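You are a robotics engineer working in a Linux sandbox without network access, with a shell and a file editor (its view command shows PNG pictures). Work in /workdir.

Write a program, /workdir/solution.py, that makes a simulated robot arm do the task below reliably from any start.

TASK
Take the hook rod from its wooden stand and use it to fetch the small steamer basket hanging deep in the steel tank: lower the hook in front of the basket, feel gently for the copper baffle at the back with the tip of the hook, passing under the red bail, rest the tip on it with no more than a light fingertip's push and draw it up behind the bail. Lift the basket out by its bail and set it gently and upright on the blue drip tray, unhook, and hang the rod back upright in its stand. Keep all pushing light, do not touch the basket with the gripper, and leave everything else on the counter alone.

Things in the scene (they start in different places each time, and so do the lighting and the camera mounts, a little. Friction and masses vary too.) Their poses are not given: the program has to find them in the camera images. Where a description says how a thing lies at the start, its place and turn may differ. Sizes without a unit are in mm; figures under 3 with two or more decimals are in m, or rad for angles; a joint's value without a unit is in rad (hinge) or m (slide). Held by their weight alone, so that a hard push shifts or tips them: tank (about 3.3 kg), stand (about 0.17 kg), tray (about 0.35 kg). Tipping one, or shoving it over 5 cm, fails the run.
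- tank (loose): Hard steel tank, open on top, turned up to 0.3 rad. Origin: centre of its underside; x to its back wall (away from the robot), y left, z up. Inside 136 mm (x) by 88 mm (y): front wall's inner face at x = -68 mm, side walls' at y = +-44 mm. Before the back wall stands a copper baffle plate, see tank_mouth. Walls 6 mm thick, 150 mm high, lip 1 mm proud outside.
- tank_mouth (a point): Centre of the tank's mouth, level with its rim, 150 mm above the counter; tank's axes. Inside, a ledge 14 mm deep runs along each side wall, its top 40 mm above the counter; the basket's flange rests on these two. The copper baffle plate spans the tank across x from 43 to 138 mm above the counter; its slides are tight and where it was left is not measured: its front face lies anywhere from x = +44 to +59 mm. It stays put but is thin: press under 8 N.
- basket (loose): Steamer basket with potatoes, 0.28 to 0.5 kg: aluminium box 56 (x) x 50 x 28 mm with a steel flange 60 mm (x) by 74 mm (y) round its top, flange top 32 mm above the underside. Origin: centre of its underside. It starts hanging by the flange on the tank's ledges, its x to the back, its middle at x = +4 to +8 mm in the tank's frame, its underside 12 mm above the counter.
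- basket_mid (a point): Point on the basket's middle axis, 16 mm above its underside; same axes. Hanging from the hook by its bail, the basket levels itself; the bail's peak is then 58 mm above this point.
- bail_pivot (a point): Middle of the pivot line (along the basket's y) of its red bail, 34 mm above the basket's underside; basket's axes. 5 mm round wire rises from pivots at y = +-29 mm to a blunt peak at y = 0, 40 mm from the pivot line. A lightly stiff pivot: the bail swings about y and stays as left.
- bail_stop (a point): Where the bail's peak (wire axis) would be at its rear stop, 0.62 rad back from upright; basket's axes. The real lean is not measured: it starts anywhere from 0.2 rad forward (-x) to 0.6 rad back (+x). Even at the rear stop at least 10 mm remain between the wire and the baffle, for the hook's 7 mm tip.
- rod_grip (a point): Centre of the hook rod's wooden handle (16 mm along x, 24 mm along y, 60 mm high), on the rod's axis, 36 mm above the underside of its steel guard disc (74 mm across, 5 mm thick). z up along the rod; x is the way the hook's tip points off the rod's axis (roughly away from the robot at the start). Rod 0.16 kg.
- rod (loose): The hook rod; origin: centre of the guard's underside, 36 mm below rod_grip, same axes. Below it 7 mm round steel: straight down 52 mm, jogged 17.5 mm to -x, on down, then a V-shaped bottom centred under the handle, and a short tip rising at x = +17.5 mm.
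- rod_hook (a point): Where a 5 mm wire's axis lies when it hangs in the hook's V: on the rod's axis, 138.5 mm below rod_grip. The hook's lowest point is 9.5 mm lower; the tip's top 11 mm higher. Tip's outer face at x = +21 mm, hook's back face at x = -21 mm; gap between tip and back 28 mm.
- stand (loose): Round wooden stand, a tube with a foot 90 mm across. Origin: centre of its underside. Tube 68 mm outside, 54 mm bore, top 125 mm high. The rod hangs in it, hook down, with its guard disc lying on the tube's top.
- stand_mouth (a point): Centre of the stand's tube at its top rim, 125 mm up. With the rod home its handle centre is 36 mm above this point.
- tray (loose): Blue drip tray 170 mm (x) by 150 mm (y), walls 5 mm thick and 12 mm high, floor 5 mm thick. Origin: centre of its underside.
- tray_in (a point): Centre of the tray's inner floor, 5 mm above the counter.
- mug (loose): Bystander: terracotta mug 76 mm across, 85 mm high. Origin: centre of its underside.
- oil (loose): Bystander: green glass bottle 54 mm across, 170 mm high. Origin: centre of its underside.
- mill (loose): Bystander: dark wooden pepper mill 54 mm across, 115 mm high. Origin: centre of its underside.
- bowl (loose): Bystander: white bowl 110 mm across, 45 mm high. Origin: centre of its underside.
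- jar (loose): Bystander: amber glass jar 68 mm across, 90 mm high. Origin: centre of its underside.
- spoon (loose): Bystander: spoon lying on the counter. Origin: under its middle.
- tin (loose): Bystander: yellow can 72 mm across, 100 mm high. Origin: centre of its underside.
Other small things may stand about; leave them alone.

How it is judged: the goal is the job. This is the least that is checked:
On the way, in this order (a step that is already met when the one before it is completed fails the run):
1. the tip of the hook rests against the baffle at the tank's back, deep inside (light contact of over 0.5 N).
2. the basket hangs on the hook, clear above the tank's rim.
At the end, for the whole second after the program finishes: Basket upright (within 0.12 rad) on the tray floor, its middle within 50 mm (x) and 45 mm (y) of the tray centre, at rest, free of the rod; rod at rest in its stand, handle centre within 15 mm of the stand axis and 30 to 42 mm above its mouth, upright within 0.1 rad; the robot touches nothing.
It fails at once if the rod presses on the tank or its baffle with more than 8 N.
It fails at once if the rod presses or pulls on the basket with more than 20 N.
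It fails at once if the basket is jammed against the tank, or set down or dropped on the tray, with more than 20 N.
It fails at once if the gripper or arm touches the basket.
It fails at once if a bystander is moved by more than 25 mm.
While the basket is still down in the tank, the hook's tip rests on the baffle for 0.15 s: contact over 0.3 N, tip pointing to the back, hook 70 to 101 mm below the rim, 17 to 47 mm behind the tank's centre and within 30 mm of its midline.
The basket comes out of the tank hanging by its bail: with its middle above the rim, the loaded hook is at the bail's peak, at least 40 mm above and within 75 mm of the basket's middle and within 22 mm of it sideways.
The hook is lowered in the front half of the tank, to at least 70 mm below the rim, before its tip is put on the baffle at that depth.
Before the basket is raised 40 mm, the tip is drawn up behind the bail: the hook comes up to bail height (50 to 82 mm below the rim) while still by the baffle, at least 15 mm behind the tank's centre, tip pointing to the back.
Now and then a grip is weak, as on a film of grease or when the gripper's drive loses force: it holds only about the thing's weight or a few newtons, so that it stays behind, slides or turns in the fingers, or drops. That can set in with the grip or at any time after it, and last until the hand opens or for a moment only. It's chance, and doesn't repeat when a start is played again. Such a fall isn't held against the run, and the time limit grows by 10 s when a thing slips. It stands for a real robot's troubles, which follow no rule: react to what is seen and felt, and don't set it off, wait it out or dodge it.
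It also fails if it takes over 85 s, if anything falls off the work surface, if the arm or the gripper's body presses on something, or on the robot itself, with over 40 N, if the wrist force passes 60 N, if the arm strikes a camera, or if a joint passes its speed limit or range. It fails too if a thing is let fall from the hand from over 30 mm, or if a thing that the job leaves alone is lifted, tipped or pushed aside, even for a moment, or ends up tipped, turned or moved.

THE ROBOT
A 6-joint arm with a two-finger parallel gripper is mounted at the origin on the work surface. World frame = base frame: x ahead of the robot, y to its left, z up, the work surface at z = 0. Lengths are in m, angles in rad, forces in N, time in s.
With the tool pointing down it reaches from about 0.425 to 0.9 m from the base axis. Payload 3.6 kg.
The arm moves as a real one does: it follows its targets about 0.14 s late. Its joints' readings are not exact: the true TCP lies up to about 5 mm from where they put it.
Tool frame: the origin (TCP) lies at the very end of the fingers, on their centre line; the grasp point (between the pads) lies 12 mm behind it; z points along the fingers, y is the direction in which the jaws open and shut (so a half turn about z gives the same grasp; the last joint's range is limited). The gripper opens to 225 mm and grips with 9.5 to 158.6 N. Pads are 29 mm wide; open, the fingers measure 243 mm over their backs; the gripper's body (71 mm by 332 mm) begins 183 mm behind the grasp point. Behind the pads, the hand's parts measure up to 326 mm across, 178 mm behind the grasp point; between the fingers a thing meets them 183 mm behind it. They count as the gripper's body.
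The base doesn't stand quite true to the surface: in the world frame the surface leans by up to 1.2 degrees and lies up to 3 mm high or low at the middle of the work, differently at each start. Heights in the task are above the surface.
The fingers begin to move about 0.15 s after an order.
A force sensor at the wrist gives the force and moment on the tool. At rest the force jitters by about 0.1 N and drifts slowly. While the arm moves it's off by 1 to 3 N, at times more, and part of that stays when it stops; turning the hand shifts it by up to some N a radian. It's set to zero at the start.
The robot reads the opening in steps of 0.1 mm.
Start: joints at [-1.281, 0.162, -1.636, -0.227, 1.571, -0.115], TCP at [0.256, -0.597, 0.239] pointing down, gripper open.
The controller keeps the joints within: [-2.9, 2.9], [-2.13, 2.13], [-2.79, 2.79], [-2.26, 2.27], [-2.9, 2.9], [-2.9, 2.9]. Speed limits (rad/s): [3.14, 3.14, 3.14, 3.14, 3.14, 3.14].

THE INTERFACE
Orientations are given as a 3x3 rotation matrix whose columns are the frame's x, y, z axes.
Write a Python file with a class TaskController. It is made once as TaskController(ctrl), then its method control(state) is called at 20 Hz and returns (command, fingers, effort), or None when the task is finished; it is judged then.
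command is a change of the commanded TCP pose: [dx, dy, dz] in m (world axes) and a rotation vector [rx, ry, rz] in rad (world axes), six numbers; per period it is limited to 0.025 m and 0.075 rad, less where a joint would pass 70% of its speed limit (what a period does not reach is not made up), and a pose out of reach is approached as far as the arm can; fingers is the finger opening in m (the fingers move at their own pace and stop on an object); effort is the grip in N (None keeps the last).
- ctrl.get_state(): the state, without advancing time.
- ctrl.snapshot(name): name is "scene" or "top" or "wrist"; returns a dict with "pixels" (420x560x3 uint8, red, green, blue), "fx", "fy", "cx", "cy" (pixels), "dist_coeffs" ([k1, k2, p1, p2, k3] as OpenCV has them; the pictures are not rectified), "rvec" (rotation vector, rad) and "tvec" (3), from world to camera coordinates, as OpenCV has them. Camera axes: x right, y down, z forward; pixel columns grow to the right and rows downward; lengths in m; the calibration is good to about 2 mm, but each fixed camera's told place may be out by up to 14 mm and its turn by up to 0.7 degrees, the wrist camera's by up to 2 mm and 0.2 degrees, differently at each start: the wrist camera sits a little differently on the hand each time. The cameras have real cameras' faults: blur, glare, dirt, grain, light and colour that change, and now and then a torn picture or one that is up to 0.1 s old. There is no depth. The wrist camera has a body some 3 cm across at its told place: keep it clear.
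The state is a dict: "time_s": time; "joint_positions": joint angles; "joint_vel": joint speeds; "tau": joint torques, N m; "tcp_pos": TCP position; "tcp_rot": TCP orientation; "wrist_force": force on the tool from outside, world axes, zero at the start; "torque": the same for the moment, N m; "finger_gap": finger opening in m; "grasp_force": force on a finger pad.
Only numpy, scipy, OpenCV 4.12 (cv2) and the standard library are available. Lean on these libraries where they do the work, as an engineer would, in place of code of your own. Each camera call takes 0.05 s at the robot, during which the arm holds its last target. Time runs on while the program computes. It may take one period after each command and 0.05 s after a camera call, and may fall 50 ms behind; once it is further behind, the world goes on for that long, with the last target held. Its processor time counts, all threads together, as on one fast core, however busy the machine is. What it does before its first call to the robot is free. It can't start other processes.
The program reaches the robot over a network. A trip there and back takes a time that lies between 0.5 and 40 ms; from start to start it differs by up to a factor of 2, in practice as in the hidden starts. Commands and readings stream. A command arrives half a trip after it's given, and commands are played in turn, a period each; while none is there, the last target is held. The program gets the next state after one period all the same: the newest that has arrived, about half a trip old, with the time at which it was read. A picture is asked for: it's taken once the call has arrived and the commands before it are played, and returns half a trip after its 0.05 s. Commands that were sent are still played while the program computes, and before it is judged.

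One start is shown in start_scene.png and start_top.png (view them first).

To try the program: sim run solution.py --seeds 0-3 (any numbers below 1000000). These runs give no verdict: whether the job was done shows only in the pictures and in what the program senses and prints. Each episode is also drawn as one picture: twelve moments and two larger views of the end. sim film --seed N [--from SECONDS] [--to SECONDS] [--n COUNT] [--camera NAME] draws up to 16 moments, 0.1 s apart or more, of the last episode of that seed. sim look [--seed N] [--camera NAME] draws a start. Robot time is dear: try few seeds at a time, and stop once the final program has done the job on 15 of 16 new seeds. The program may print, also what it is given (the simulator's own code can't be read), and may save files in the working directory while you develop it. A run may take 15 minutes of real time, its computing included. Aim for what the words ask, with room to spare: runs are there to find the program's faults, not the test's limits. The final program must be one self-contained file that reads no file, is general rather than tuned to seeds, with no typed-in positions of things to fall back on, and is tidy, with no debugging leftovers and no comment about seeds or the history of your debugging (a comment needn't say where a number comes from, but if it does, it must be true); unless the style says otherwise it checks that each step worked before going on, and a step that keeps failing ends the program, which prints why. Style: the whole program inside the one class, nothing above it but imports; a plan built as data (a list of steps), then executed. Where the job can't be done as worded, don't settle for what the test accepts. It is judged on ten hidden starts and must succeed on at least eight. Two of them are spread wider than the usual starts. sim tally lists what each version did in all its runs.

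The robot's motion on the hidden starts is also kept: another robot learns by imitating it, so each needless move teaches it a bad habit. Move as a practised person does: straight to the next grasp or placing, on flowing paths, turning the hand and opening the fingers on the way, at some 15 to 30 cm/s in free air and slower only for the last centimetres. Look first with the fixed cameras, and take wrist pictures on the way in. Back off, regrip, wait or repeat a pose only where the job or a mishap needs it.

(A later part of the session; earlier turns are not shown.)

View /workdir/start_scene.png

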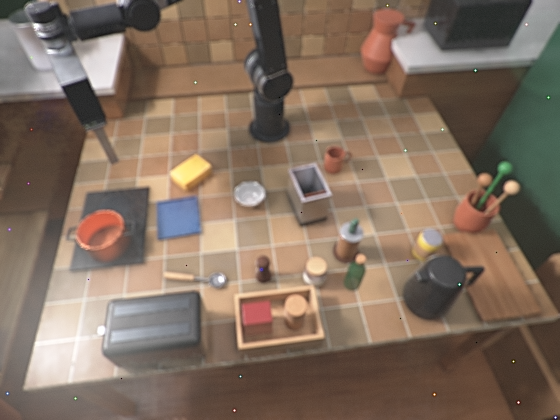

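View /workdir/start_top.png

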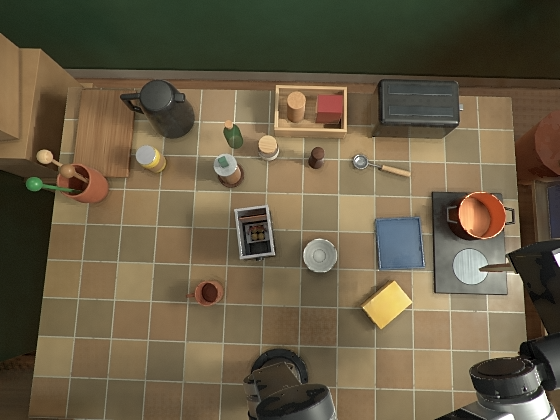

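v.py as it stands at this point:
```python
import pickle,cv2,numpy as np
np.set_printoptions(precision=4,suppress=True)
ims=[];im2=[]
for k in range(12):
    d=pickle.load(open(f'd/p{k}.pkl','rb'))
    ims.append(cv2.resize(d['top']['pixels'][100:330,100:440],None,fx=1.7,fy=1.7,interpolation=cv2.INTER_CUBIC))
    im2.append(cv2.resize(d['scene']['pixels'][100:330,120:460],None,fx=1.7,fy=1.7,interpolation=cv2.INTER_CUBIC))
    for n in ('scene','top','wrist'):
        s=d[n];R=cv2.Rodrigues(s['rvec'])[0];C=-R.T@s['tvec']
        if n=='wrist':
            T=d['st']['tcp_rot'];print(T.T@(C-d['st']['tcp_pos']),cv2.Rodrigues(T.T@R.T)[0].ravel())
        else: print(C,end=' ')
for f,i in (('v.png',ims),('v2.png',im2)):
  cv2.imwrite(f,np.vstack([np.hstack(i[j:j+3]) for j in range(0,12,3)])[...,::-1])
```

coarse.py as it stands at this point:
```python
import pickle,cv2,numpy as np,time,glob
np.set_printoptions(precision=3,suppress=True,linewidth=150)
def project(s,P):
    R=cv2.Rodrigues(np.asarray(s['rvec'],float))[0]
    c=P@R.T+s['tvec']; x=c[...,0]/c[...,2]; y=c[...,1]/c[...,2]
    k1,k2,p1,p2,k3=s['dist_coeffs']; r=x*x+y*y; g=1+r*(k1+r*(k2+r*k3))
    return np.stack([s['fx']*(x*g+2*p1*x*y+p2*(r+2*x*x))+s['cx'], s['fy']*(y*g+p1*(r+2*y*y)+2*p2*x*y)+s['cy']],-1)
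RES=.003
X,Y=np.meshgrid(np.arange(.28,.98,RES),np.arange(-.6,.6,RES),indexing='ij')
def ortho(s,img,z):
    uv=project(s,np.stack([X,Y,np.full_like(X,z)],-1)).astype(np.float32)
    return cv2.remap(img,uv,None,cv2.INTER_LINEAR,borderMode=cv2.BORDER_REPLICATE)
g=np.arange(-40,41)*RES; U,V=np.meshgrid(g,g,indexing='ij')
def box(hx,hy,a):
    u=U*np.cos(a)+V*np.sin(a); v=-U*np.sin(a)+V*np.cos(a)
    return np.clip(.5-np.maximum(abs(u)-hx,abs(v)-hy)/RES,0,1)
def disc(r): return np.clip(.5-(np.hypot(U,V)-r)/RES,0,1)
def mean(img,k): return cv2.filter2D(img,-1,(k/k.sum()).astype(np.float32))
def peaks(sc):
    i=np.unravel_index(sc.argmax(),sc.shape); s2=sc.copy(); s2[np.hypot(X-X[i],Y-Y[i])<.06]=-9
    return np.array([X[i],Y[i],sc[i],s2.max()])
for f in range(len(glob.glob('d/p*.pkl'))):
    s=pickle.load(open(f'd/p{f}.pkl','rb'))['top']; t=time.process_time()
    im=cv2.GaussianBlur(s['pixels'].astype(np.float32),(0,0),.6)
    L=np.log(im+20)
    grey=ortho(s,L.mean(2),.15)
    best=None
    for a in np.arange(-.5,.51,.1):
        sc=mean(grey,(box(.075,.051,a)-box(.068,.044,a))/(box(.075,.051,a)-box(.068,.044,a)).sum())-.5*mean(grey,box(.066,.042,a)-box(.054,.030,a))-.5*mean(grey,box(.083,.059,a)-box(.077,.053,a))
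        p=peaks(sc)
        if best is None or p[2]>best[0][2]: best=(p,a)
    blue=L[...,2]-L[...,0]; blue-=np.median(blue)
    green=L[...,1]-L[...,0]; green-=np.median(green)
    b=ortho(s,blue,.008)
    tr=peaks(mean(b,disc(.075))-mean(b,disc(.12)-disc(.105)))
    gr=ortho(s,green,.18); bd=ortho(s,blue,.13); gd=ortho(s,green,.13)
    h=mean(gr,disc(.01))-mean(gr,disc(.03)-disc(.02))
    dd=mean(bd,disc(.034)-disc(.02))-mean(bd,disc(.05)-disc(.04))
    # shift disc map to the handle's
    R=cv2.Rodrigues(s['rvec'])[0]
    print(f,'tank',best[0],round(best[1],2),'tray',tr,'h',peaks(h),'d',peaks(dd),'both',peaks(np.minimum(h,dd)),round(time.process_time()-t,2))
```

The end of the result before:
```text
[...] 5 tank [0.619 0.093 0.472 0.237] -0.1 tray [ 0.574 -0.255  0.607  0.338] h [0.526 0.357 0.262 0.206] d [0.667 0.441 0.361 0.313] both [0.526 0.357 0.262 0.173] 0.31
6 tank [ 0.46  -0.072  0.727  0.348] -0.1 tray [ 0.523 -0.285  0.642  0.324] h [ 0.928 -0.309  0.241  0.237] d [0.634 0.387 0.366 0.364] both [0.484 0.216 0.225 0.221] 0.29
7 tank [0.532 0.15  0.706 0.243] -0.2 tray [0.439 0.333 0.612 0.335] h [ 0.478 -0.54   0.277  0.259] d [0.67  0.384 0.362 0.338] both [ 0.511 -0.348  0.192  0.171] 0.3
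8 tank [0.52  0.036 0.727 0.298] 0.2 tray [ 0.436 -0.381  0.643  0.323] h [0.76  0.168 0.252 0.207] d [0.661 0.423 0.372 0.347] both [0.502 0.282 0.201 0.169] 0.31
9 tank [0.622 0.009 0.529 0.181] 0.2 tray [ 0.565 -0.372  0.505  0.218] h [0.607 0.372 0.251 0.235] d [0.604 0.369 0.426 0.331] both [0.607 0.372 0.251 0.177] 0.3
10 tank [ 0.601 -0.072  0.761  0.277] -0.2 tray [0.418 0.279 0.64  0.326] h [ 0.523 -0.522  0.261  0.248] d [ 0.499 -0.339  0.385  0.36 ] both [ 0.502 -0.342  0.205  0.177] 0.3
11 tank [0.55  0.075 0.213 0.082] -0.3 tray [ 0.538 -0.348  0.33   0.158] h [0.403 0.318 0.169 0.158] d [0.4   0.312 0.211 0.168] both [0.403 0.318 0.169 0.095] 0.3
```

```bash
cd /workdir; cat > probe2.py <<'E'
import numpy as np, pickle, os, cv2
from scipy.spatial.transform import Rotation as Rot
class TaskController:
    def __init__(s, ctrl):
        s.c=ctrl; s.g=s.run(); s.log=[]; s.pics=[]; s.f=.08
    def snap(s,n='wrist'):
        p=s.c.snapshot(n); s.pics.append((n,p,s.c.get_state()))
    def go(s,p,yaw,T,pics=()):
        d=np.r_[p,yaw]-s.q; n=int(T*20); prev=0
        for i in range(1,n+1):
            u=i/n; u=u**3*(10-15*u+6*u*u); e=d*(u-prev); prev=u; s.q=s.q+e
            if i in pics: s.snap()
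            yield np.r_[e[:3],0,0,e[3]]
    def wait(s,n):
        for i in range(n): yield np.zeros(6)
    def run(s):
        R=s.st['tcp_rot']; s.q=np.r_[s.st['tcp_pos'],np.arctan2(R[1,0],R[0,0])]
        s.snap('top')
        yield from s.go([.54,-.234,.30],0,2.5,(30,40,45,50))
        yield from s.wait(8); s.snap()
        yield from s.go([.54,-.234,.23],0,1)
        yield from s.wait(8); s.snap()
        yield from s.go([.50,0,.33],-.3,2,(20,30,40))
        yield from s.wait(8); s.snap()
        yield from s.go([.50,0,.22],-.3,1)
        yield from s.wait(8); s.snap()
        yield from s.go([.53,-.01,.22],-.3,3)
        yield from s.wait(8); s.snap()
        pickle.dump((s.log,s.pics),open('/workdir/d/w0.pkl','wb'))
    def control(s, st):
        s.st=st
        c=next(s.g,None)
        if c is None: return None
        s.log.append((st,s.q.copy()))
        return c,s.f,None
E
sim run probe2.py --seeds 0; cat > v.py <<'E'
import pickle,cv2,numpy as np
np.set_printoptions(precision=4,suppress=True,linewidth=170)
log,pics=pickle.load(open('d/w0.pkl','rb'))
ims=[p['pixels'] for n,p,s in pics[1:]]
for n,p,s in pics[1:]:
    R=cv2.Rodrigues(p['rvec'])[0];C=-R.T@p['tvec'];print(s['time_s'],s['tcp_rot'].T@(C-s['tcp_pos']))
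cv2.imwrite('v.png',np.vstack([np.hstack(ims[j:j+3]) for j in range(0,12,3)])[...,::-1])
for st,q in log[::4]: print('%.3f'%st['time_s'],q[:3],(st['tcp_pos']-q[:3])*1000//.1/10,st['wrist_force'].round(2),st['torque'].round(3),st['tcp_rot'][:2,2])
E
python3 v.py
```

View /workdir/v.png

```text
seed 0: ran (13.9 s)
  peaks (forces smoothed over 0.04 s; joint_speed as a share of its limit): {'wrist_N': 6.36, 'joint_speed': 0.2}
seed 0 drawn, picture: /workdir/pics/film_13_0.png
1 run
1.6 [ 0.0942  0.0127 -0.2932]
2.1833 [ 0.0917  0.0032 -0.2923]
2.525 [ 0.0936 -0.0035 -0.2932]
2.8583 [ 0.096  -0.0073 -0.2937]
3.3917 [ 0.0966 -0.0083 -0.2938]
4.875 [ 0.0967 -0.0082 -0.2938]
5.9083 [ 0.0996  0.0006 -0.2906]
6.4917 [ 0.1    -0.0014 -0.2902]
7.0833 [ 0.0971 -0.0075 -0.2931]
7.6167 [ 0.0967 -0.0082 -0.2938]
9.1 [ 0.0966 -0.0082 -0.294 ]
12.5833 [ 0.0966 -0.0082 -0.2938]
0.000 [ 0.2559 -0.5972  0.2381] [-0.1 -0.1 -0.1] [0. 0. 0.] [-0.    -0.001  0.001] [-0.0003  0.0009]
0.267 [ 0.2584 -0.5941  0.2386] [-2.5 -3.1 -0.6] [0.15 0.   0.21] [ 0.008 -0.017 -0.005] [-0.0003  0.0009]
0.467 [ 0.2683 -0.5813  0.2408] [-10.8 -15.   -2.1] [-0.5  -1.6   0.42] [-0.213  0.046 -0.041] [ 0.     -0.0001]
0.667 [ 0.2884 -0.5557  0.2451] [-20.7 -28.9  -3.5] [-1.02 -0.9   0.96] [-0.146  0.096 -0.015] [ 0.0009 -0.0029]
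0.867 [ 0.3184 -0.5174  0.2517] [-31.1 -41.2  -6. ] [-1.72 -1.38 -0.42] [-0.115  0.104 -0.01 ] [ 0.0005 -0.0013]
1.067 [ 0.3561 -0.4692  0.2599] [-39.4 -51.9  -7.8] [-2.3   0.51  0.1 ] [-0.097  0.122  0.003] [ 0.0005 -0.0011]
1.267 [ 0.398  -0.4156  0.269 ] [-44.2 -58.4  -8.8] [-3.25 -0.23  0.09] [-0.05   0.121  0.008] [ 0.0007 -0.0013]
1.467 [ 0.4398 -0.362   0.2782] [-44.7 -59.   -8.9] [-3.56 -0.58 -0.17] [-0.024  0.142  0.019] [ 0.0009 -0.0013]
1.750 [ 0.4775 -0.3139  0.2864] [-38.4 -43.7 -12.3] [-7.29 -3.04 -1.17] [-0.387  0.454  0.019] [-0.0054  0.0057]
1.950 [ 0.5075 -0.2755  0.2929] [-35.9 -40.3 -10.8] [-3.76 -1.23 -0.71] [-0.03   0.102  0.043] [-0.0047  0.0042]
2.233 [ 0.5276 -0.2499  0.2973] [-16.8 -15.7  -2.8] [-4.06  1.88  0.83] [ 0.375 -0.056  0.067] [ 0.0003 -0.0001]
2.433 [ 0.5376 -0.2371  0.2995] [-12.7 -13.9  -2. ] [-5.88 -2.11 -0.27] [-0.08   0.183  0.048] [ 0.0003 -0.0002]
2.725 [ 0.54  -0.234  0.3  ] [-3.  -3.8 -0.3] [-6.27 -2.35 -0.42] [-0.093  0.205  0.046] [-0.0001  0.0001]
3.008 [ 0.54  -0.234  0.3  ] [-0.1 -0.5  0.4] [-6.58 -2.85  0.25] [-0.107  0.23   0.054] [0. 0.]
3.208 [ 0.54  -0.234  0.3  ] [ 0.  -0.4  0.4] [-6.58 -2.81  0.07] [-0.109  0.226  0.063] [0. 0.]
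3.492 [ 0.54   -0.234   0.2981] [ 0.  -0.4  2.3] [-6.57 -2.76  0.19] [-0.123  0.229  0.065] [ 0. -0.]
3.692 [ 0.54   -0.234   0.2835] [ 0.1 -0.4 16.9] [-6.88 -2.57  0.98] [-0.054  0.309  0.056] [ 0.0002 -0.0001]
3.892 [ 0.54   -0.234   0.2585] [ 0.9 -0.8 28.6] [-6.26 -2.7   0.67] [-0.096  0.234  0.065] [ 0.0017 -0.001 ]
4.092 [ 0.54   -0.234   0.2372] [ 0.4 -0.6 24.9] [-6.4  -3.04  0.32] [-0.112  0.219  0.052] [ 0.0001 -0.    ]
4.292 [ 0.54   -0.234   0.2301] [ 0.2 -0.4 10.4] [-6.63 -2.67 -0.73] [-0.116  0.22   0.061] [-0.0005  0.0003]
4.492 [ 0.54  -0.234  0.23 ] [ 0.1 -0.4  1.5] [-6.54 -2.52 -0.44] [-0.101  0.221  0.056] [-0.0002  0.0001]
4.692 [ 0.54  -0.234  0.23 ] [ 0.2 -0.4  0.7] [-6.65 -2.77  0.39] [-0.111  0.22   0.051] [ 0.0003 -0.0002]
4.975 [ 0.5398 -0.2331  0.2304] [ 0.2 -1.3  0.2] [-6.56 -2.79  0.26] [-0.116  0.225  0.059] [ 0.0003 -0.0002]
5.175 [ 0.5384 -0.2245  0.2341] [ 1.9 -9.  -3.7] [-6.88 -3.63  0.31] [-0.163  0.238  0.053] [-0.0001  0.0001]
5.375 [ 0.5347 -0.2032  0.2432] [  5.3 -23.  -11. ] [-6.26 -3.72 -0.32] [-0.235  0.184  0.051] [-0.0004  0.0002]
5.575 [ 0.529  -0.1696  0.2575] [  6.9 -35.7 -15.4] [-6.71 -3.56  0.47] [-0.212  0.203  0.057] [-0.0001  0.    ]
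5.775 [ 0.5219 -0.128   0.2753] [  8.6 -44.9 -19.1] [-5.84 -3.98  0.54] [-0.189  0.187  0.046] [ 0.0004 -0.0002]
6.058 [ 0.5145 -0.0846  0.2939] [  4.7 -40.7 -22.5] [-5.6  -4.59 -1.85] [-0.404  0.197  0.052] [-0.007   0.0027]
6.258 [ 0.5079 -0.0463  0.3102] [  4.6 -41.4 -23.4] [-6.78 -2.46  0.76] [-0.078  0.171  0.04 ] [-0.0083  0.0027]
6.542 [ 0.5032 -0.0185  0.3221] [  1.  -19.  -13.2] [-6.69  1.38  1.89] [0.381 0.247 0.04 ] [-0.0076  0.0018]
6.742 [ 0.5006 -0.0038  0.3284] [  1.3 -16.6 -10.3] [-5.38 -1.36  0.95] [-0.02   0.165  0.054] [-0.0054  0.0011]
6.942 [ 0.5  -0.    0.33] [ 0.2 -5.5 -3.6] [-5.41 -0.43  0.97] [0.053 0.178 0.041] [-0.0026  0.0004]
7.233 [0.5  0.   0.33] [-0.1 -0.4  0. ] [-5.22 -1.1   0.22] [-0.041  0.166  0.041] [-0.0005  0.0001]
7.433 [0.5  0.   0.33] [ 0.  -0.4  0.3] [-5.23 -1.32  0.17] [-0.052  0.175  0.037] [-0.0002  0.0001]
7.717 [0.5    0.     0.3271] [ 0.  -0.3  3.3] [-5.11 -1.29  0.15] [-0.051  0.182  0.03 ] [0. 0.]
7.917 [0.5    0.     0.3041] [ 0.3 -0.3 25.8] [-5.61 -0.74  3.15] [-0.046  0.23   0.044] [ 0.0012 -0.0001]
8.117 [0.5    0.     0.2648] [ 0.9 -0.4 44. ] [-5.51 -1.07  1.63] [-0.058  0.176  0.036] [ 0.0023 -0.0003]
8.317 [0.5    0.     0.2314] [ 1.1 -0.5 42.9] [-5.56 -1.72  1.01] [-0.035  0.21   0.029] [ 0.0076 -0.0011]
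8.517 [0.5    0.     0.2201] [ 0.9 -0.4 20.9] [-5.63 -0.76 -1.41] [-0.049  0.206  0.025] [ 0.0078 -0.0012]
8.717 [0.5  0.   0.22] [ 0.7 -0.4  5.7] [-5.18 -1.43 -0.22] [-0.042  0.189  0.052] [ 0.0057 -0.0009]
8.917 [0.5  0.   0.22] [ 0.4 -0.4  2. ] [-5.33 -1.29  0.36] [-0.049  0.18   0.031] [ 0.0024 -0.0003]
9.200 [ 0.5  -0.    0.22] [ 0.1 -0.3  0.7] [-5.26 -1.45  0.29] [-0.06   0.19   0.028] [ 0.0004 -0.0001]
9.400 [ 0.5004 -0.0001  0.22  ] [-0.3 -0.2  0.5] [-5.25 -1.39  0.48] [-0.052  0.183  0.027] [ 0.0002 -0.    ]
9.600 [ 0.5014 -0.0005  0.22  ] [-1.2  0.1  0.1] [-5.18 -1.46  0.64] [-0.042  0.172  0.046] [-0.0005  0.0001]
9.800 [ 0.5031 -0.001   0.22  ] [-2.9  0.7 -0.9] [-5.3  -1.37  0.48] [-0.051  0.177  0.042] [-0.0023  0.0004]
10.000 [ 0.5056 -0.0019  0.22  ] [-5.2  1.5 -2.8] [-6.11 -1.23 -0.89] [-0.051  0.242  0.024] [-0.0055  0.0008]
10.200 [ 0.5087 -0.0029  0.22  ] [-4.5  1.9 -1.1] [-5.36 -1.14  0.37] [-0.046  0.146  0.049] [-0.0024  0.0004]
10.400 [ 0.5122 -0.0041  0.22  ] [-4.1  2.3 -0.1] [-5.51 -1.04  0.38] [-0.032  0.179  0.041] [-0.0007  0.0001]
10.600 [ 0.5159 -0.0053  0.22  ] [-4.1  1.6  0.3] [-5.13 -1.37  0.35] [-0.047  0.183  0.043] [-0.0002  0.    ]
10.800 [ 0.5196 -0.0065  0.22  ] [-4.   1.1  0.4] [-5.66 -1.58  0.38] [-0.059  0.177  0.038] [-0.  0.]
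11.000 [ 0.5229 -0.0076  0.22  ] [-3.6  0.9  0.4] [-5.16 -1.3   0.03] [-0.049  0.164  0.045] [0. 0.]
11.200 [ 0.5257 -0.0086  0.22  ] [-3.1  0.7  0.4] [-5.56 -1.09  0.01] [-0.045  0.166  0.04 ] [0. 0.]
11.400 [ 0.5279 -0.0093  0.22  ] [-2.3  0.4  0.5] [-5.44 -1.41  0.18] [-0.054  0.171  0.038] [ 0.0001 -0.    ]
11.600 [ 0.5292 -0.0097  0.22  ] [-1.5  0.2  0.4] [-5.46 -1.23  0.27] [-0.049  0.166  0.036] [0.0001 0.    ]
11.800 [ 0.5298 -0.0099  0.22  ] [-0.7  0.   0.4] [-5.28 -1.24  0.35] [-0.051  0.179  0.029] [ 0.0001 -0.    ]
12.000 [ 0.53 -0.01  0.22] [-0.2 -0.2  0.5] [-5.18 -1.31  0.18] [-0.047  0.16   0.044] [0.0001 0.    ]
12.200 [ 0.53 -0.01  0.22] [ 0.  -0.3  0.5] [-5.18 -1.27  0.26] [-0.051  0.185  0.021] [ 0.0001 -0.    ]
12.400 [ 0.53 -0.01  0.22] [ 0.1 -0.3  0.5] [-5.27 -1.21  0.24] [-0.037  0.167  0.039] [ 0.0001 -0.    ]
```

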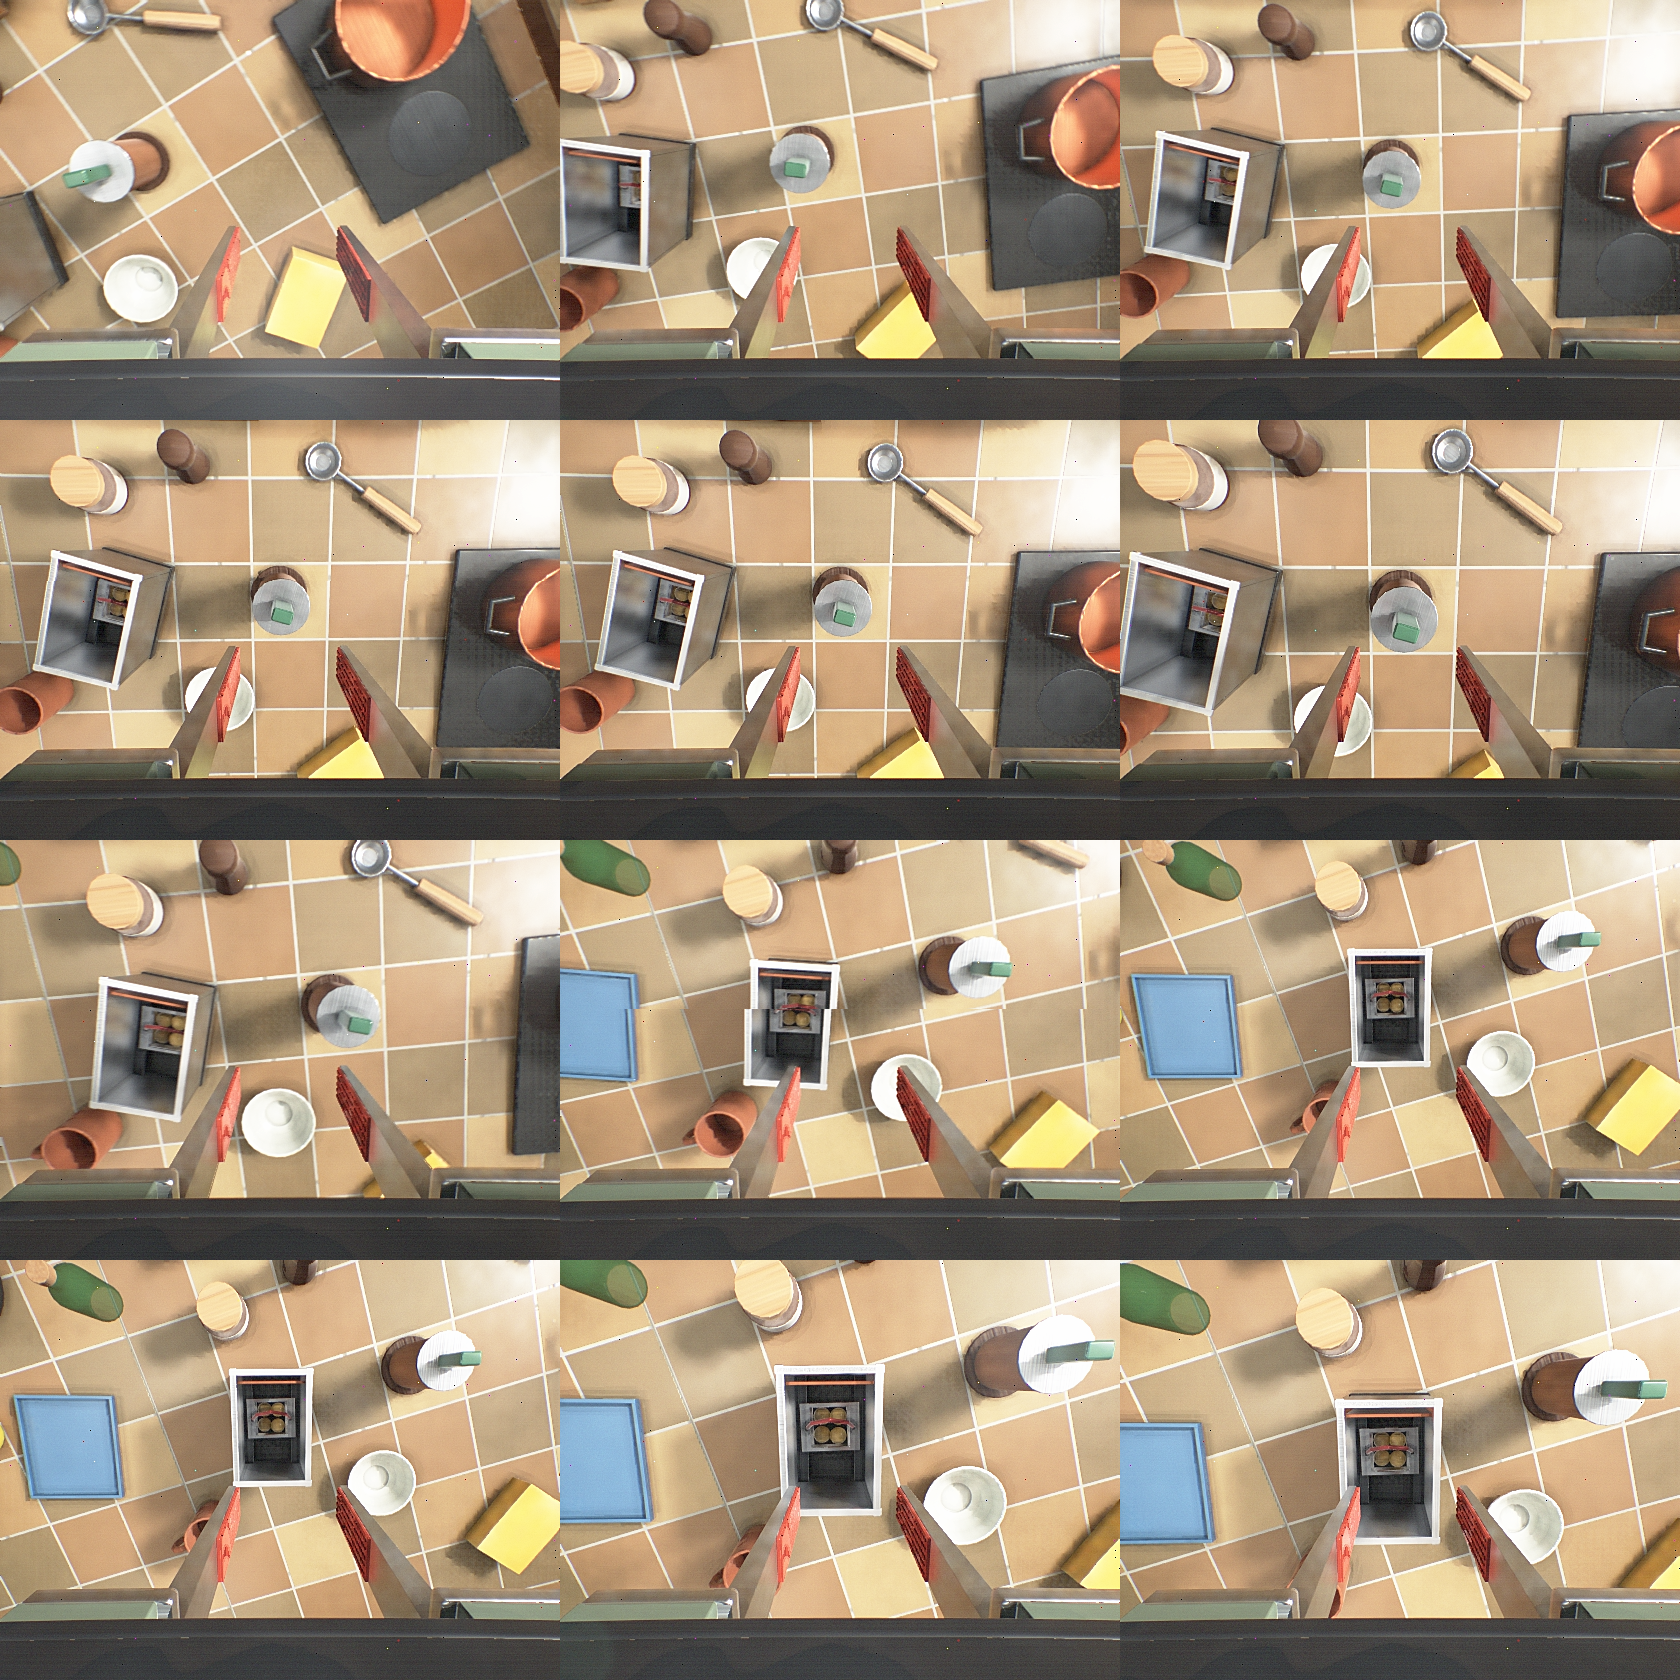

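```bash
cd /workdir; cat > v.py <<'E'
import pickle,cv2,numpy as np
log,pics=pickle.load(open('d/w0.pkl','rb'))
I=[p['pixels'] for n,p,s in pics[1:]]
def z(i,x,y,w=160): return cv2.resize(I[i][y:y+w,x:x+w],(800,800),interpolation=cv2.INTER_CUBIC)
cv2.imwrite('v.png',np.vstack([np.hstack([z(5,225,140,110),z(11,380,70,170)]),np.hstack([z(10,190,100),z(5,0,120,180)])])[...,::-1])
E
python3 v.py
```

View /workdir/v.png

View /workdir/pics/film_13_0.png

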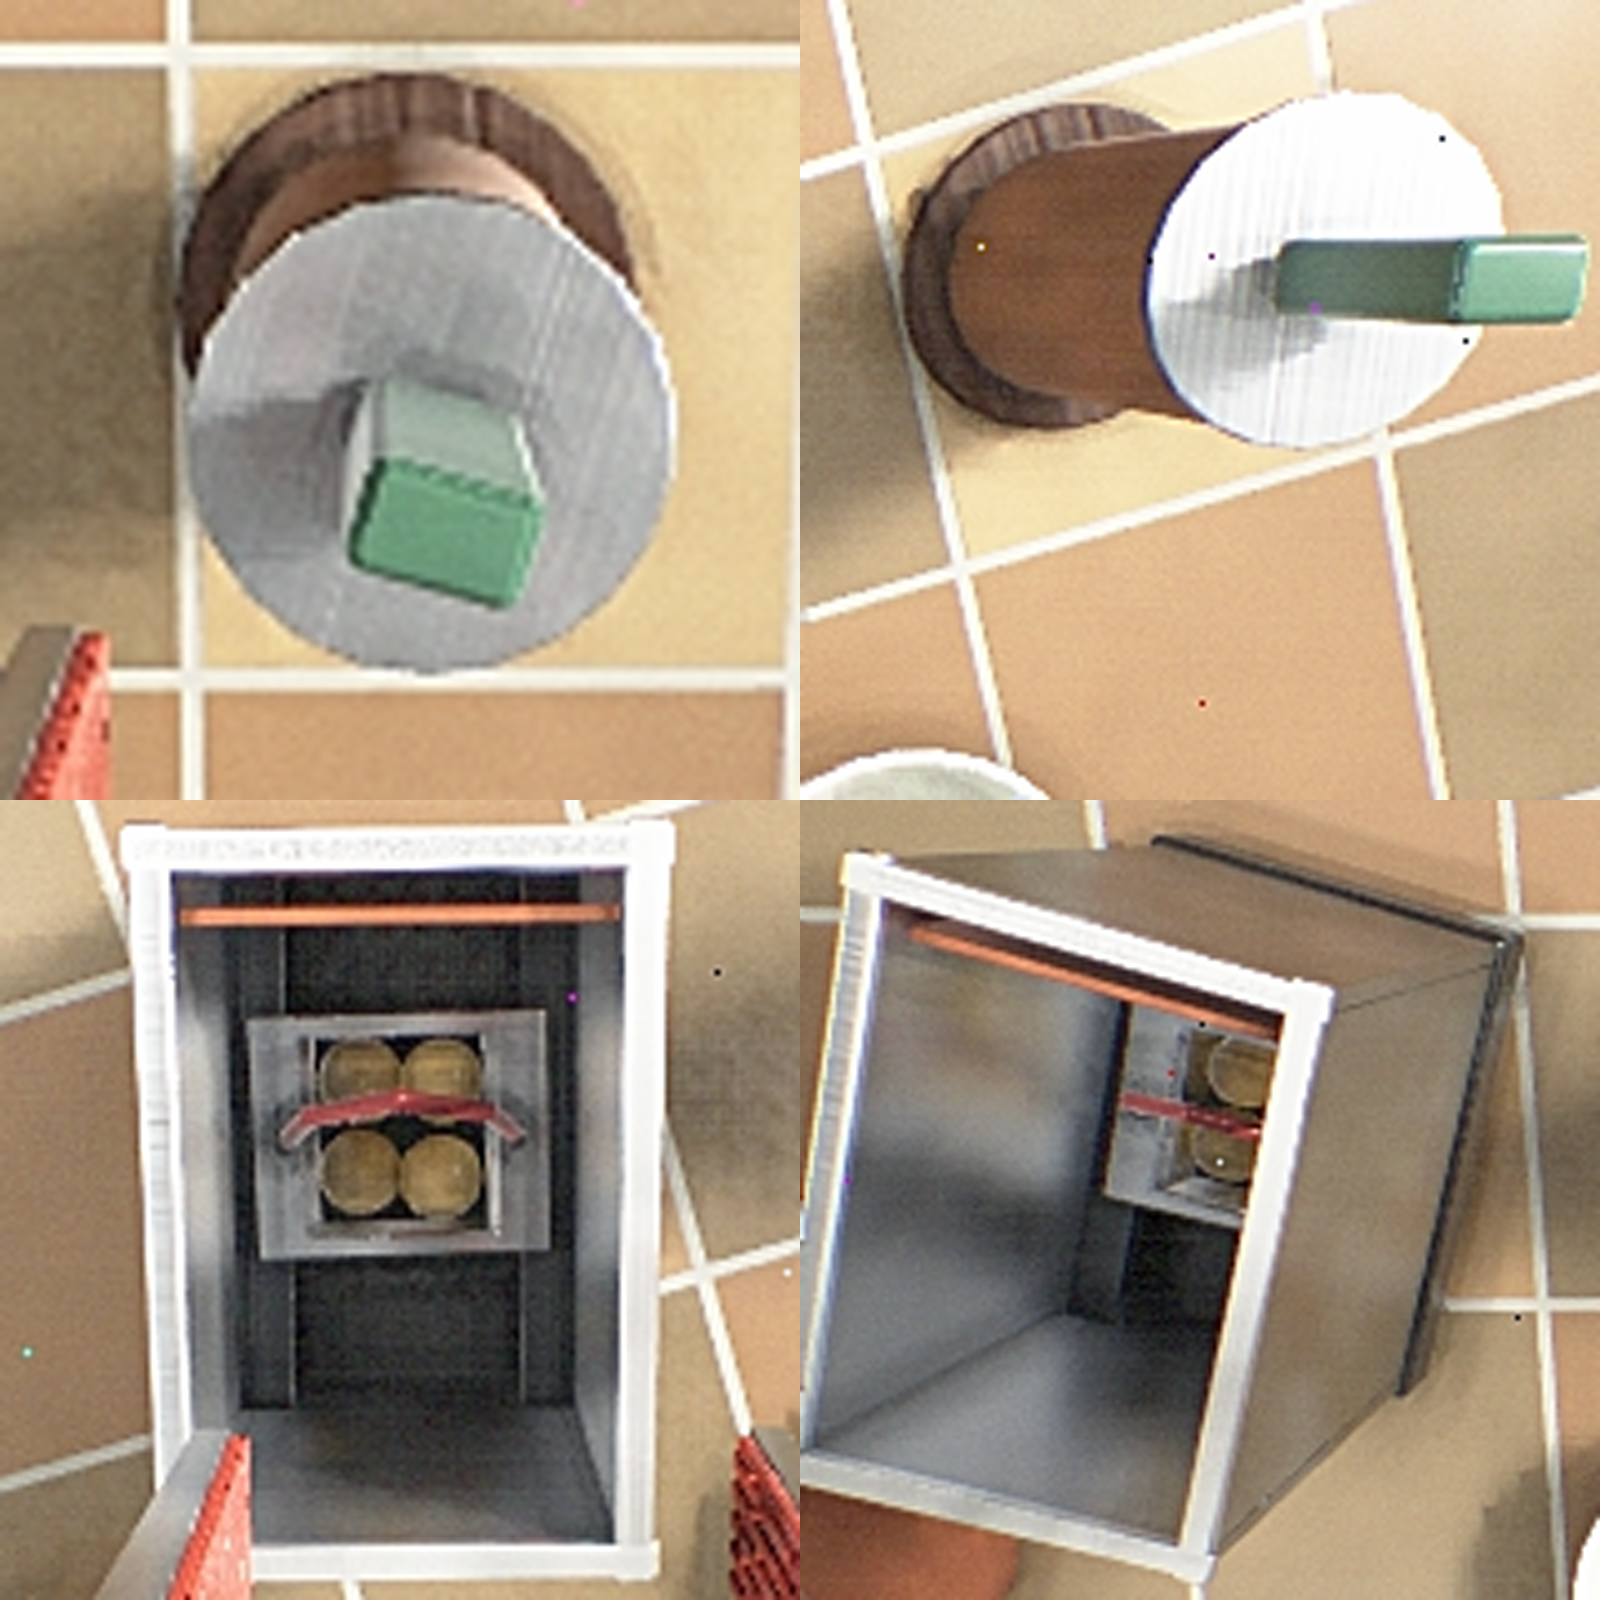

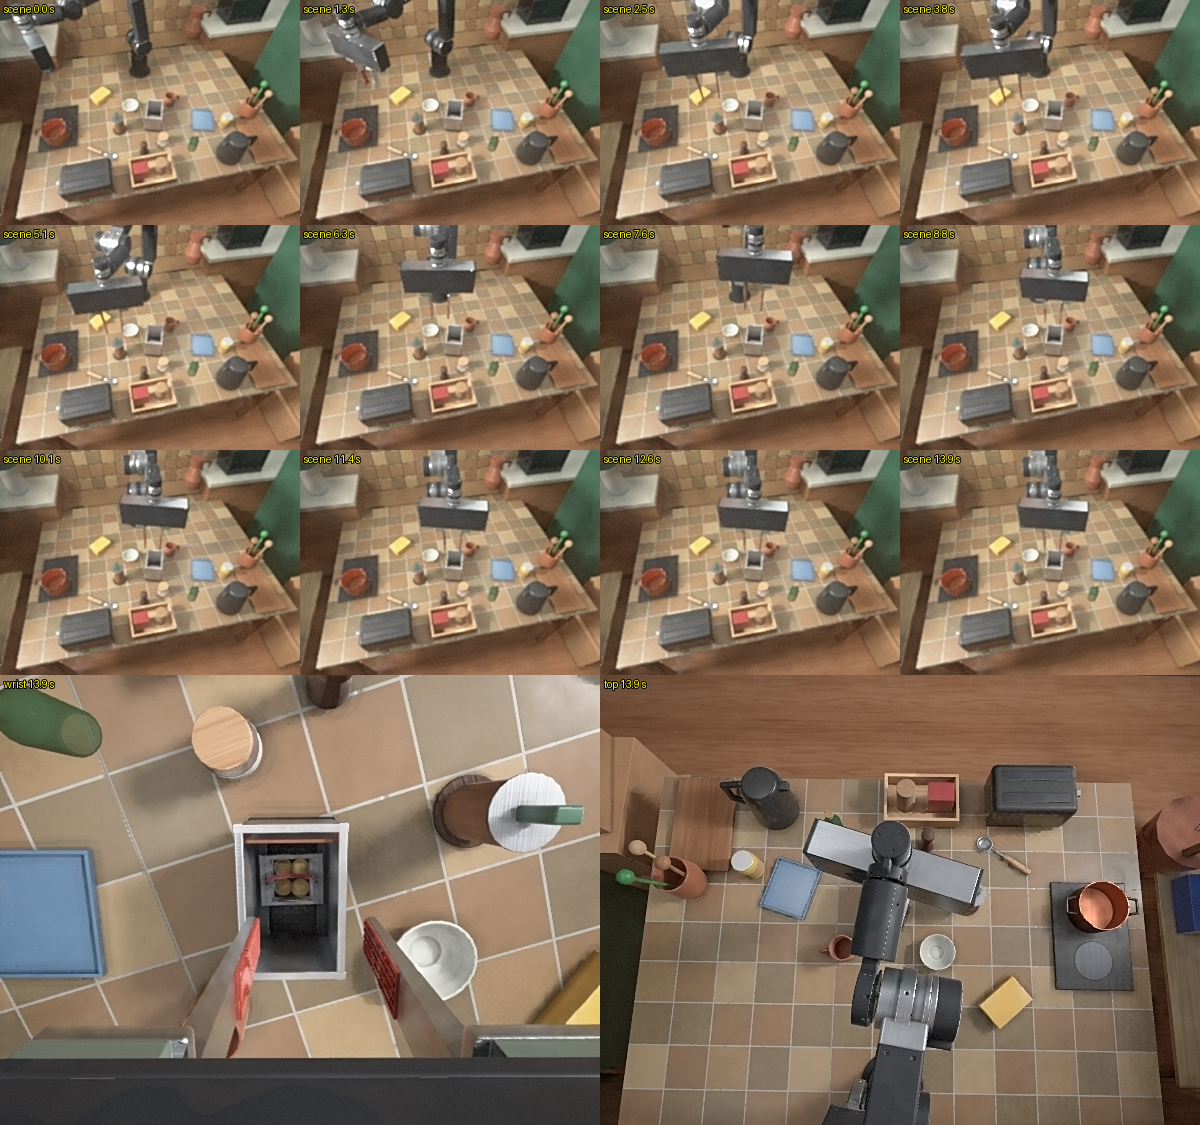

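```bash
cd /workdir; python3 - <<'E'
src=open('coarse.py').read().split('for f in range')[0].replace('np.arange(-40,41)','np.arange(-18,19)')
exec(src)
A=np.arctan2(V,U)
for f in range(12):
    d=pickle.load(open(f'd/p{f}.pkl','rb')); s=d['top']; t=time.process_time()
    def chan(s):
        L=np.log(cv2.GaussianBlur(s['pixels'].astype(np.float32),(0,0),.6)+20)
        return L[...,2]-L[...,0],L[...,1]-L[...,0]
    blue,green=chan(s)
    gr=ortho(s,green,.18); bd=ortho(s,blue,.13)
    h=mean(gr,disc(.01))-mean(gr,disc(.03)-disc(.02))
    sec=[]
    for k in range(8):
        m=np.cos(A-k*np.pi/4)>np.cos(np.pi/8)
        sec.append(mean(bd,m*(disc(.035)-disc(.025)))-mean(bd,m*(disc(.049)-disc(.039))))
    dd=np.sort(sec,0)[1]
    _,g2=chan(d['scene']); g2=ortho(d['scene'],g2,.175)
    h2=cv2.dilate(mean(g2,disc(.012))-mean(g2,disc(.045)-disc(.03)),(disc(.036)>0).astype('uint8'))
    c=lambda a:np.maximum(a,0)
    print(f,peaks(dd),peaks(np.sqrt(c(h)*c(dd))),peaks(np.cbrt(c(h)*c(dd)*c(h2))),round(time.process_time()-t,2))
E
```

```text
0 [ 0.553 -0.231  0.25   0.203] [ 0.556 -0.234  0.221  0.129] [ 0.556 -0.234  0.245  0.127] 0.21
1 [ 0.61  -0.192  0.242  0.161] [ 0.61  -0.192  0.222  0.171] [ 0.61  -0.192  0.165  0.113] 0.2
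2 [ 0.577 -0.378  0.255  0.207] [ 0.577 -0.378  0.243  0.12 ] [ 0.577 -0.378  0.241  0.146] 0.2
3 [ 0.556 -0.324  0.266  0.24 ] [ 0.559 -0.324  0.232  0.121] [ 0.559 -0.324  0.229  0.136] 0.13
4 [ 0.562 -0.183  0.27   0.207] [ 0.562 -0.183  0.234  0.121] [ 0.562 -0.183  0.228  0.126] 0.13
5 [0.526 0.357 0.232 0.211] [0.526 0.357 0.247 0.141] [0.526 0.357 0.257 0.132] 0.13
6 [0.481 0.213 0.294 0.268] [0.481 0.213 0.251 0.158] [0.481 0.213 0.272 0.134] 0.14
7 [ 0.511 -0.345  0.287  0.204] [ 0.511 -0.345  0.233  0.111] [ 0.511 -0.345  0.236  0.131] 0.13
8 [0.502 0.282 0.259 0.236] [0.502 0.282 0.228 0.14 ] [0.502 0.282 0.216 0.129] 0.14
9 [0.604 0.369 0.348 0.196] [0.604 0.369 0.29  0.101] [0.604 0.369 0.275 0.115] 0.13
10 [ 0.499 -0.336  0.304  0.24 ] [ 0.502 -0.339  0.239  0.129] [ 0.502 -0.339  0.232  0.137] 0.14
11 [0.4   0.312 0.151 0.081] [0.4   0.315 0.154 0.049] [0.4   0.315 0.17  0.074] 0.13
```

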